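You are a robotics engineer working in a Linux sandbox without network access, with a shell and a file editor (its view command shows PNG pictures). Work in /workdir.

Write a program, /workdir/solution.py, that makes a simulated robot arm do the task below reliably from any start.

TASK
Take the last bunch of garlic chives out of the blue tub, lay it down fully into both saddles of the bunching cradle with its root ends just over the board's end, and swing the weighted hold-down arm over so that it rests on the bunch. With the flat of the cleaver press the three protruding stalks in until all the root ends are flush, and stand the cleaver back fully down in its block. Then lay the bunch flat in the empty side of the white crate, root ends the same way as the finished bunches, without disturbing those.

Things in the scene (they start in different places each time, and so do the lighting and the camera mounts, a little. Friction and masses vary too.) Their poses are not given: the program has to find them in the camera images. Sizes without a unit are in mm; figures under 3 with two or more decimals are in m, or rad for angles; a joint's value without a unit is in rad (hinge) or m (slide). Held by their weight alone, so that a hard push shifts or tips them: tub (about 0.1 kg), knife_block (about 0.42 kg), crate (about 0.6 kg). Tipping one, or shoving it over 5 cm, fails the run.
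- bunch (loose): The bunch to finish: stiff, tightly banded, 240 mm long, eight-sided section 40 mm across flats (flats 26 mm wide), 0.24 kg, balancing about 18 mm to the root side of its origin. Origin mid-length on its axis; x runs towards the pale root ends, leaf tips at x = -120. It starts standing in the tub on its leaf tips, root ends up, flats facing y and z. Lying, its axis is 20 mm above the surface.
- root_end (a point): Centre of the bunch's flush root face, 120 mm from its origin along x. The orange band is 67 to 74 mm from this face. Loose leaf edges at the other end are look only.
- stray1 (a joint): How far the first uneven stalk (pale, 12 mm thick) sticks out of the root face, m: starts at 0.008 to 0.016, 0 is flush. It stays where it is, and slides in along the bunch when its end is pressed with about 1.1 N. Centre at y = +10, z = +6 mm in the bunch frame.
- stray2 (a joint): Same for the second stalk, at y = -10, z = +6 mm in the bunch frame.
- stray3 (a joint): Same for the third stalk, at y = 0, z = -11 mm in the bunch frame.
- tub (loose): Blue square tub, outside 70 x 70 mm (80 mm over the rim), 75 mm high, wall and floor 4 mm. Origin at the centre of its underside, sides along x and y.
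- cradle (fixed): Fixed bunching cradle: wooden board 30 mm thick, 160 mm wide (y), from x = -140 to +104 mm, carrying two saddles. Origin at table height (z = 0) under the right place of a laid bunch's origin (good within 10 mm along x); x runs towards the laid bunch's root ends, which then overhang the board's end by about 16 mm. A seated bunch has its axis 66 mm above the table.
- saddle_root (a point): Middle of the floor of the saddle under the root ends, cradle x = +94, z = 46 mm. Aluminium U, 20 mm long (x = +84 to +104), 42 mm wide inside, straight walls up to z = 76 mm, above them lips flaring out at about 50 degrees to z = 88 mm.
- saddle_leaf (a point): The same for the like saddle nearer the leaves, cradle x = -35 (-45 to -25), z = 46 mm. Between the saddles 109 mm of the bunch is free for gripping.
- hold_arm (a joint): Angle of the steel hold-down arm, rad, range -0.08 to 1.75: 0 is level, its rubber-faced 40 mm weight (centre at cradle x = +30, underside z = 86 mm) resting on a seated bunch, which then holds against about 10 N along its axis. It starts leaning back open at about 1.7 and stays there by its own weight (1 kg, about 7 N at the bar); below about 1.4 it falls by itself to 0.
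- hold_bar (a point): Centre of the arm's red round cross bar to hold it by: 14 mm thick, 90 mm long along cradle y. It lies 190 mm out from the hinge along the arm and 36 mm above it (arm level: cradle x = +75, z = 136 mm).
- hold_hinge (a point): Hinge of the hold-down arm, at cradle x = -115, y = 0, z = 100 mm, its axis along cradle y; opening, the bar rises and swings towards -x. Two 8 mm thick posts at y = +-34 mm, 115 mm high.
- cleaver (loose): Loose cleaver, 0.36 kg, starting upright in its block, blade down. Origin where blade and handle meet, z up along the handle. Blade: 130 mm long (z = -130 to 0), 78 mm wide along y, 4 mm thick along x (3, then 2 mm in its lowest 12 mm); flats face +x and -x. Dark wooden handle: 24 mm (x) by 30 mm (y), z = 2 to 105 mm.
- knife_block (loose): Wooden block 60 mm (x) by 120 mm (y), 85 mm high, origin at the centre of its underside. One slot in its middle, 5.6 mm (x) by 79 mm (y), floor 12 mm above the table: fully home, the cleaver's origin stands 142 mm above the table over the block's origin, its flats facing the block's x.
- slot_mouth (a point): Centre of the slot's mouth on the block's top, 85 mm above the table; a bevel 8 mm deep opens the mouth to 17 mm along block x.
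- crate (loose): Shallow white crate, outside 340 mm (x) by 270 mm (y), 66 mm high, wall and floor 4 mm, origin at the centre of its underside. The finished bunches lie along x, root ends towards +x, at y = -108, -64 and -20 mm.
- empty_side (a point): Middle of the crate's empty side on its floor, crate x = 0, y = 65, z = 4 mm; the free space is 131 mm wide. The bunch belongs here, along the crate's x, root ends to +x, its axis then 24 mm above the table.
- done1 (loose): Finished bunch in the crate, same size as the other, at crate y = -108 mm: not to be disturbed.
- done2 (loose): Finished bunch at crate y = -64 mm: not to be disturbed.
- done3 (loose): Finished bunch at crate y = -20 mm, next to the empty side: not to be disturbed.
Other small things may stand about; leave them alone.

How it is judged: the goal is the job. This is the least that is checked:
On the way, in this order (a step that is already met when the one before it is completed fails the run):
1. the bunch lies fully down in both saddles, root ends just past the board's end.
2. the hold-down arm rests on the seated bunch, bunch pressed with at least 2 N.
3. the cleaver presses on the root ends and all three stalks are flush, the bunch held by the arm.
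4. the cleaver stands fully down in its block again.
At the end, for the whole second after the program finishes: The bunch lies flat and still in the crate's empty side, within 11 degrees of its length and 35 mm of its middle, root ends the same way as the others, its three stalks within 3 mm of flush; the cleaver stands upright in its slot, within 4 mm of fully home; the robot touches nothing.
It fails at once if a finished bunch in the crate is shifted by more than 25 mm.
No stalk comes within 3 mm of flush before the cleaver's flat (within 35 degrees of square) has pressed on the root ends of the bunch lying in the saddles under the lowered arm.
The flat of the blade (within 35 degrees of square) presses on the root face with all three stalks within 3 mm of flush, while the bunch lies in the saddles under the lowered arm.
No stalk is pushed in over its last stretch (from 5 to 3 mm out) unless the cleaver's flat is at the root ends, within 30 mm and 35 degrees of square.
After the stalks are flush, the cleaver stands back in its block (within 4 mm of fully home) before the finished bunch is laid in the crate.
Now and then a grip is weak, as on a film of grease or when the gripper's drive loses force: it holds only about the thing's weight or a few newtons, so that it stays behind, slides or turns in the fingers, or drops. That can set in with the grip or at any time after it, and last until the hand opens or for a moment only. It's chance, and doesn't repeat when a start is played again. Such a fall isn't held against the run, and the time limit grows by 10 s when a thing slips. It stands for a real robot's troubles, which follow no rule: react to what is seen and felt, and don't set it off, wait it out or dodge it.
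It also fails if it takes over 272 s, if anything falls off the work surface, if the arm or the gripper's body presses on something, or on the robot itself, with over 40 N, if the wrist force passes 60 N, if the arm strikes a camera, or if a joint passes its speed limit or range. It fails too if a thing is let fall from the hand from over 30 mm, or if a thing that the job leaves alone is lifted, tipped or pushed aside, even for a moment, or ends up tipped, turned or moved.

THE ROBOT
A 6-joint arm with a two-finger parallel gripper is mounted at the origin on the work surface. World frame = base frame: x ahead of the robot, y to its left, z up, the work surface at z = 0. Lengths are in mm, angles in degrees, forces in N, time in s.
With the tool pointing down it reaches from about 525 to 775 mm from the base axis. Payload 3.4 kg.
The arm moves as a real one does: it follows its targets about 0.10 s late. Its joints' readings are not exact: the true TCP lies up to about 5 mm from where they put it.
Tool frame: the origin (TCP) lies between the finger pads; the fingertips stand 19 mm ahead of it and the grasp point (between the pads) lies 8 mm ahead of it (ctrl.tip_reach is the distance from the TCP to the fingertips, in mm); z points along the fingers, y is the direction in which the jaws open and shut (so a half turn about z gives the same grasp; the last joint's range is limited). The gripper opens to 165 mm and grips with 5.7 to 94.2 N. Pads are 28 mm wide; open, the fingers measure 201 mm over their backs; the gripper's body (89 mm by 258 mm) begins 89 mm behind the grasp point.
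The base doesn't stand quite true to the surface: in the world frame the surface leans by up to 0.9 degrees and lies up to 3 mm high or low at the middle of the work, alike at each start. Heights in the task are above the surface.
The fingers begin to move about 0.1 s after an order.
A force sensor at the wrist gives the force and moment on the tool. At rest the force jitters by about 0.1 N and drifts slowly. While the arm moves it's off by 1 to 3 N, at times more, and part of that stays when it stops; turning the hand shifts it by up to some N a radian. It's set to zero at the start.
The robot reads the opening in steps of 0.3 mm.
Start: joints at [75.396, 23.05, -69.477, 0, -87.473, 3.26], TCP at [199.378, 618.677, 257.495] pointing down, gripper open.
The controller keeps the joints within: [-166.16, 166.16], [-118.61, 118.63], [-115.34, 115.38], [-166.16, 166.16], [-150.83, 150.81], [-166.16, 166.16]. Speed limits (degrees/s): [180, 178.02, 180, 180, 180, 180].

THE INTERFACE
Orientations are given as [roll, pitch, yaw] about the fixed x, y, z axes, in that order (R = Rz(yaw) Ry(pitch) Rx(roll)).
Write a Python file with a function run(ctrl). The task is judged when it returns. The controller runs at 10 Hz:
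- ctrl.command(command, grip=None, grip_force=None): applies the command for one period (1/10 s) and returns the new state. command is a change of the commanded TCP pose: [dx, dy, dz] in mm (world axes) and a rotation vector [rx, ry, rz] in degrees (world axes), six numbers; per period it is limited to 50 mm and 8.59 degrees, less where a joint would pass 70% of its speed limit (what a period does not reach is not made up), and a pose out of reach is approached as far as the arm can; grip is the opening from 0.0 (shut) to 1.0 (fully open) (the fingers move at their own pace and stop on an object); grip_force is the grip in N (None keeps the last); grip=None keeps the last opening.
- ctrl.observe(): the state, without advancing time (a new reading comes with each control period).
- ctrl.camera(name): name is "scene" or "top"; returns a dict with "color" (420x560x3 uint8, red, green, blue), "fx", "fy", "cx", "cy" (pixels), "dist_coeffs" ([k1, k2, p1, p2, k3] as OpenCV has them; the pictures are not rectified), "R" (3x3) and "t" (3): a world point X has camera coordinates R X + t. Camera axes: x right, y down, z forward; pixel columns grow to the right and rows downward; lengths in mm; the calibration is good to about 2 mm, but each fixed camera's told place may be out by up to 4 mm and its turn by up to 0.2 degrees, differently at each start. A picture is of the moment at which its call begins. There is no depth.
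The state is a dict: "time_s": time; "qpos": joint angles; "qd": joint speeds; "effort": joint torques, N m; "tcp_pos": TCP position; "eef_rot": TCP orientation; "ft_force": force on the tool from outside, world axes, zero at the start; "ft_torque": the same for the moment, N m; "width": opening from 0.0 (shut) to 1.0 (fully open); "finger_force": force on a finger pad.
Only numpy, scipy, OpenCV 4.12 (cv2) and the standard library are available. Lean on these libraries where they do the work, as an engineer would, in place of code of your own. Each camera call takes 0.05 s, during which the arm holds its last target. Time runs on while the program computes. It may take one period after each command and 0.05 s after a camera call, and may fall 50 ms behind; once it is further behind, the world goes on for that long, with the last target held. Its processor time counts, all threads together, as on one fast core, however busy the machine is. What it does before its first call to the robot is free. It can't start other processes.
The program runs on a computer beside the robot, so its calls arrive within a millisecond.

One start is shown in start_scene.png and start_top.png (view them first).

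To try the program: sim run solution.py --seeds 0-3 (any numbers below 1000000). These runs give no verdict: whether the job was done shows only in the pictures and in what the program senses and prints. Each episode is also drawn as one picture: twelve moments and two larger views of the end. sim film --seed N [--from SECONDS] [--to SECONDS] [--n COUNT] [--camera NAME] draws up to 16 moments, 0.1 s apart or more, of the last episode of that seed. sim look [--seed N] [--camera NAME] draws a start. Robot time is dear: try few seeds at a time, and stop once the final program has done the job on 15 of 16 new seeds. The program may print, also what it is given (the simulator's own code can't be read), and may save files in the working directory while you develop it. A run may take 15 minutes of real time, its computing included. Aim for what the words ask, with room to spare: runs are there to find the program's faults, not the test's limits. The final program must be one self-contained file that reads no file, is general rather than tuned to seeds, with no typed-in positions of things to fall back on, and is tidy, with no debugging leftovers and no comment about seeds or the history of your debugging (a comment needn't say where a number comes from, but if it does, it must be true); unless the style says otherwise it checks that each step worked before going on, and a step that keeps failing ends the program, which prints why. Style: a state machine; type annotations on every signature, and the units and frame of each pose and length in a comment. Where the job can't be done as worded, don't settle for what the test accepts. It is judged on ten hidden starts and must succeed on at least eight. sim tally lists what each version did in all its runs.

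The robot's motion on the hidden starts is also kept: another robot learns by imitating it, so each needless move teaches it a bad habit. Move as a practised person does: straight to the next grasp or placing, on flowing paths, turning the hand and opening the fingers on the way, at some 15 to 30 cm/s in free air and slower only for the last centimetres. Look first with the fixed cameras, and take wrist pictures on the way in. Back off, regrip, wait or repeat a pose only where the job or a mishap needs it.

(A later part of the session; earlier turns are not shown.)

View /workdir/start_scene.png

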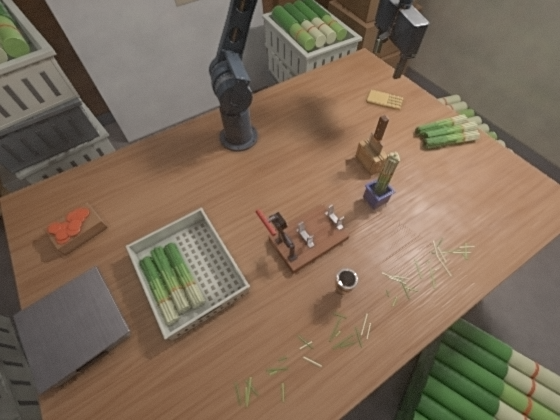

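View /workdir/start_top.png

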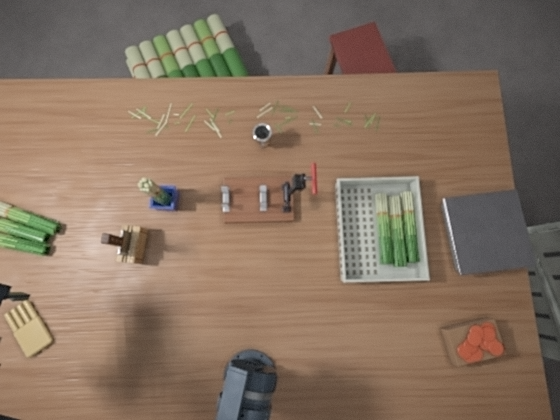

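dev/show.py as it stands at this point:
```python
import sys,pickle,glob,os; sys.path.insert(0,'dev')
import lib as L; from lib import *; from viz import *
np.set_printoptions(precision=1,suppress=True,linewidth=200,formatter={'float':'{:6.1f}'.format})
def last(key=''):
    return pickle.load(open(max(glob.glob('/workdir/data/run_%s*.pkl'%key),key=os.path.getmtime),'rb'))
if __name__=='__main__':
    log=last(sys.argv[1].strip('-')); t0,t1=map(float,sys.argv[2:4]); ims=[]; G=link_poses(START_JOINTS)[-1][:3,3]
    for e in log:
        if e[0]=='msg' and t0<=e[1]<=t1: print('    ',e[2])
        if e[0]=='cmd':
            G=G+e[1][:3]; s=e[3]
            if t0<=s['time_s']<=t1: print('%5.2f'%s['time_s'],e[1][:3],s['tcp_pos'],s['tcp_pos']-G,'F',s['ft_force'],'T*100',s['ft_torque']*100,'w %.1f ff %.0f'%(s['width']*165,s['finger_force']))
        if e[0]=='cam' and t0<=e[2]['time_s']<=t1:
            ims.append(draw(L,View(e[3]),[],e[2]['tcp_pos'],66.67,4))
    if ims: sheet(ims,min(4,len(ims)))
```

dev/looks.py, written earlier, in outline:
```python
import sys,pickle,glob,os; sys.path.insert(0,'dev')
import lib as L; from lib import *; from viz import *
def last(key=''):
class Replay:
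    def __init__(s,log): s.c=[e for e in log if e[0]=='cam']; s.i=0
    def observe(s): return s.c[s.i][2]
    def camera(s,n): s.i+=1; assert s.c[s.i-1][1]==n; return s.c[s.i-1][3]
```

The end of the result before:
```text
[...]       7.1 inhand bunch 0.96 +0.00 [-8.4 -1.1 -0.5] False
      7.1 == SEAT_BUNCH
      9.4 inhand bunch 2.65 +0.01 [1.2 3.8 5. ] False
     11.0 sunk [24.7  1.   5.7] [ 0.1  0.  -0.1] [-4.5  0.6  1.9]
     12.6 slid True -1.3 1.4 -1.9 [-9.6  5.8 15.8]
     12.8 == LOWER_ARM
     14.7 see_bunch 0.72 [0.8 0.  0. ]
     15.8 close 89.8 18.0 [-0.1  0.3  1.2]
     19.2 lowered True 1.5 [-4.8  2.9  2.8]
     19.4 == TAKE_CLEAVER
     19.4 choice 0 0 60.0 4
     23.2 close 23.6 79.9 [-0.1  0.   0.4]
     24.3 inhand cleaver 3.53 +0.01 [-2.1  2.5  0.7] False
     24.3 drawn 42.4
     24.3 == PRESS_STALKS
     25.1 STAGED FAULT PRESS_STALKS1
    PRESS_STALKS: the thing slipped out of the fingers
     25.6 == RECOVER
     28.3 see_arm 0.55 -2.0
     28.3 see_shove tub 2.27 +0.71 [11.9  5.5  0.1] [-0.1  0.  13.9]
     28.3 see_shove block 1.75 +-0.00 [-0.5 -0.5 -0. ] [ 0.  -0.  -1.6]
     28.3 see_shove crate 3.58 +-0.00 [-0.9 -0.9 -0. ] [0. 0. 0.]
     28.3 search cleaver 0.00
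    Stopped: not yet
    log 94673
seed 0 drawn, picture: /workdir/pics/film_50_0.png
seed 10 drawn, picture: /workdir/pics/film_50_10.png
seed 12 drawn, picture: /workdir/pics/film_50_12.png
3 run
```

```bash
cd /workdir; python3 dev/show.py 89370 54.6 59; cat > dev/look2.py <<'E'
import sys; sys.path.insert(0,'dev')
from looks import *
ims=[]
for spec in sys.argv[1:]:
    key,t0,*c=spec.split(',')
    for t,sight,held,eyes,S in replay(last(key)):
        if abs(t-float(t0))<.15:
            tcp=sight.robot[-1][-1].pose; cc=np.array(c[:3],float) if c else tcp[:3,3]; half=float(c[3]) if c else 50
            for v in sight.views:
                ims.append(draw(L,v,[Body(SHAPES[held[0]],tcp@inverse(held[1]))] if held else [],cc,half,200/half))
            break
sheet(ims,4)
E
python3 dev/look2.py 89370,10.4,510,172,20,60 89370,56.0 110079,5.6 110079,8.9,430,370,100,60 94673,28.3,550,250,20,90 89370,23.6,595,-5,66,60
```

View /workdir/pics/za.png

```text
54.60 [   0.0    0.0    0.0] [ 636.8  288.5  192.6] [  -0.2    0.5    0.3] F [   6.0   -5.2   -0.0] T*100 [ -16.9  -19.9   -5.3] w 60.1 ff 0
54.70 [   0.0    0.0    0.0] [ 636.8  288.6  192.4] [  -0.2    0.5    0.1] F [   6.0   -5.1    0.3] T*100 [ -17.2  -20.1   -6.6] w 43.7 ff 0
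54.80 [   0.0    0.0    0.0] [ 636.8  288.6  192.4] [  -0.2    0.5    0.1] F [   4.8   -3.4    0.9] T*100 [   3.0  -11.7   -2.2] w 23.6 ff 79
54.90 [  -0.1    0.5   -0.0] [ 636.9  288.6  192.4] [  -0.1   -0.1    0.0] F [   6.0   -4.6    0.7] T*100 [  -5.8  -18.2   -4.9] w 23.6 ff 79
     close 23.6 79.3 [-0.   0.2  0.9]
55.00 [  -0.0    0.0    3.1] [ 636.9  288.5  192.4] [  -0.0   -0.1   -3.0] F [   5.9   -4.5    0.4] T*100 [  -2.0  -16.5  -11.9] w 23.9 ff 27
55.10 [  -0.1    0.0    6.1] [ 636.9  288.6  192.4] [   0.1   -0.1   -9.0] F [   5.4   -4.9   -1.9] T*100 [  -8.1  -11.0  -10.5] w 23.9 ff 20
55.20 [  -0.1    0.0    7.0] [ 636.0  288.1  195.8] [  -0.8   -0.6  -12.6] F [   5.6   -3.9   -2.3] T*100 [  25.3   -9.4  -10.4] w 23.9 ff 20
55.30 [  -0.1    0.0    7.0] [ 636.0  288.1  202.8] [  -0.6   -0.6  -12.7] F [   5.8   -4.6   -1.8] T*100 [  27.5   -8.8   -8.6] w 23.9 ff 20
55.40 [  -0.1    0.0    7.0] [ 636.4  288.3  209.7] [  -0.2   -0.4  -12.7] F [   5.9   -3.9   -1.3] T*100 [  25.5  -10.9   -8.3] w 23.9 ff 20
55.50 [  -0.1    0.0    7.0] [ 636.5  288.3  217.8] [  -0.1   -0.4  -11.6] F [   5.8   -4.2   -1.3] T*100 [  25.1  -10.4   -8.2] w 23.9 ff 20
55.60 [  -0.1    0.0    7.0] [ 636.7  288.4  227.0] [   0.2   -0.4   -9.4] F [   5.9   -4.6   -1.8] T*100 [  18.2  -11.6   -8.0] w 23.9 ff 20
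55.70 [  -0.1    0.0    7.0] [ 636.7  288.5  235.6] [   0.3   -0.3   -7.8] F [   5.9   -4.5   -2.2] T*100 [  15.9  -10.8   -7.4] w 23.9 ff 20
55.80 [  -0.1    0.0    7.0] [ 636.7  288.4  243.3] [   0.3   -0.4   -7.1] F [   5.6   -3.9   -2.3] T*100 [  16.7  -11.1   -8.1] w 23.9 ff 20
55.90 [  -0.1    0.0    7.0] [ 636.6  288.4  250.6] [   0.3   -0.5   -6.8] F [   6.2   -4.3   -1.8] T*100 [   5.8  -14.2   -7.5] w 23.9 ff 20
56.00 [  -0.1    0.0    7.0] [ 636.5  288.3  257.7] [   0.3   -0.6   -6.6] F [   6.0   -5.0   -1.5] T*100 [ -11.8  -18.3   -6.4] w 23.9 ff 20
     fix top [635.3 288.8 377.7] [ 0.1 -3.1] 3.0 56
     fix scene [635.3 288.8 381.2] [ 0.8 -1. ] 4.5 77
       corrected [ 0.6  2.3 -0. ] [-1.4  0.2 -0. ]
       corrected [-0.5 -0.3 -0. ] [-1.8 -1.  -0. ]
     inhand cleaver 3.41 +1.60 [-66.4   3.7   0. ] True
56.20 [   0.0   -0.0   -3.0] [ 636.9  288.5  265.1] [   0.7   -0.3    3.8] F [   5.8   -5.2    0.1] T*100 [ -19.1  -16.6   -6.4] w 23.3 ff 20
56.30 [   0.0   -0.0   -3.0] [ 636.9  288.5  265.1] [   0.6   -0.3    6.7] F [   6.0   -5.0    1.4] T*100 [ -16.3  -22.0   -5.7] w 23.3 ff 20
56.40 [   0.0   -0.0   -3.0] [ 636.5  288.3  262.5] [   0.3   -0.5    7.2] F [   6.0   -5.1    2.2] T*100 [ -16.8  -19.0   -6.8] w 23.6 ff 20
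56.50 [   0.0   -0.0   -3.0] [ 636.7  288.4  258.0] [   0.4   -0.4    5.7] F [   6.2   -5.2    2.2] T*100 [ -13.9  -21.8   -6.9] w 23.9 ff 20
56.60 [   0.0   -0.0   -3.0] [ 636.4  288.3  253.8] [   0.1   -0.5    4.5] F [   6.1   -4.6    1.7] T*100 [  -6.8  -18.3   -6.6] w 23.9 ff 20
56.70 [   0.0   -0.0   -3.0] [ 636.5  288.3  250.3] [   0.1   -0.5    4.0] F [   6.1   -4.3    2.3] T*100 [   4.3  -15.1   -6.9] w 23.9 ff 20
56.80 [   0.0   -0.0   -3.0] [ 636.5  288.3  247.2] [   0.1   -0.5    3.8] F [   5.7   -4.8    2.0] T*100 [  13.7  -12.5   -5.9] w 23.9 ff 20
56.90 [   0.0   -0.0   -3.0] [ 636.6  288.3  244.2] [   0.1   -0.4    3.9] F [   6.2   -4.8    2.5] T*100 [   8.2  -15.3   -6.2] w 23.9 ff 20
57.00 [   0.0   -0.0   -3.0] [ 636.3  289.0  241.3] [  -0.2    0.2    4.0] F [   5.3   -5.0    2.3] T*100 [ -18.4  -21.6   -9.4] w 23.9 ff 20
57.10 [   0.0   -0.0   -3.0] [ 636.2  289.1  238.6] [  -0.2    0.4    4.2] F [   6.0   -5.4    1.8] T*100 [ -30.9  -23.4  -12.3] w 23.9 ff 20
57.20 [   0.0   -0.0   -3.0] [ 636.3  289.1  235.8] [  -0.2    0.4    4.5] F [   6.1   -5.7    1.9] T*100 [ -37.5  -25.9  -13.7] w 23.9 ff 20
57.30 [   0.0   -0.0   -3.0] [ 636.4  289.1  233.1] [  -0.2    0.4    4.8] F [   6.2   -6.4    2.4] T*100 [ -43.3  -26.5  -15.1] w 23.9 ff 20
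57.40 [   0.0   -0.0   -3.0] [ 636.4  289.2  230.5] [  -0.1    0.4    5.1] F [   6.3   -5.9    1.7] T*100 [ -47.7  -28.3  -14.8] w 23.9 ff 20
57.50 [   0.0   -0.0   -3.0] [ 636.5  289.2  227.9] [  -0.1    0.5    5.5] F [   6.5   -6.2    1.7] T*100 [ -52.0  -29.4  -13.7] w 23.9 ff 20
57.60 [   0.0   -0.0   -3.0] [ 636.6  289.3  225.2] [  -0.0    0.5    5.8] F [   6.1   -6.2    2.1] T*100 [ -56.6  -29.3  -12.7] w 23.9 ff 20
57.70 [   0.0   -0.0   -3.0] [ 636.6  289.2  221.1] [  -0.1    0.5    4.7] F [   5.7   -6.0    1.8] T*100 [ -55.3  -31.3  -15.5] w 23.9 ff 20
57.80 [   0.0   -0.0   -3.0] [ 636.5  289.2  216.9] [  -0.2    0.5    3.6] F [   6.1   -6.2    2.3] T*100 [ -52.0  -30.2  -14.1] w 23.9 ff 20
57.90 [   0.0   -0.0   -3.0] [ 636.5  289.2  213.4] [  -0.3    0.5    3.1] F [   6.4   -6.4    1.7] T*100 [ -52.2  -29.6  -13.8] w 23.9 ff 20
58.00 [   0.0   -0.0   -3.0] [ 636.5  289.2  210.2] [  -0.3    0.5    2.9] F [   6.6   -5.8    2.3] T*100 [ -55.0  -30.4  -13.9] w 23.9 ff 20
58.10 [   0.0   -0.0   -3.0] [ 636.5  289.2  207.2] [  -0.3    0.5    2.8] F [   6.5   -6.5    2.3] T*100 [ -58.8  -30.9  -13.8] w 23.9 ff 20
58.20 [   0.0   -0.0   -3.0] [ 636.6  289.2  204.2] [  -0.3    0.5    2.8] F [   6.1   -6.5    2.3] T*100 [ -60.1  -31.3  -13.0] w 23.9 ff 20
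58.30 [   0.0   -0.0   -3.0] [ 636.5  289.2  201.2] [  -0.3    0.6    2.8] F [   6.1   -6.5    2.2] T*100 [ -63.3  -32.1  -14.4] w 23.9 ff 20
58.40 [   0.0   -0.0   -3.0] [ 636.6  289.3  198.2] [  -0.3    0.7    2.8] F [   6.2   -6.1    2.6] T*100 [ -64.9  -32.8  -13.6] w 23.9 ff 20
58.50 [   0.0   -0.0   -3.0] [ 636.6  289.2  195.2] [  -0.3    0.6    2.8] F [   6.2   -6.6    2.1] T*100 [ -65.5  -32.8  -12.7] w 23.9 ff 20
58.60 [   0.0    0.0    0.0] [ 636.5  289.2  192.5] [  -0.4    0.6    0.2] F [   6.3   -6.2    1.7] T*100 [ -66.4  -35.9  -12.9] w 23.9 ff 20
58.70 [   0.0    0.0    0.0] [ 636.5  289.2  192.0] [  -0.5    0.5   -0.4] F [   6.2   -6.5    1.6] T*100 [ -66.8  -29.7  -12.6] w 23.9 ff 20
58.80 [   0.0    0.0    0.0] [ 636.4  289.2  191.9] [  -0.5    0.6   -0.4] F [   5.8   -4.8   -0.1] T*100 [ -15.8  -18.3   -5.9] w 40.1 ff 0
     == RECOVER
58.90 [   0.0    0.0    0.0] [ 636.4  289.2  192.0] [  -0.5    0.6   -0.4] F [   6.0   -4.6    0.2] T*100 [ -17.2  -21.4   -5.5] w 57.1 ff 0
59.00 [   0.0    0.0    0.0] [ 636.4  289.2  191.9] [  -0.5    0.6   -0.4] F [   5.9   -4.9   -0.0] T*100 [ -16.9  -20.3   -6.6] w 59.6 ff 0
```

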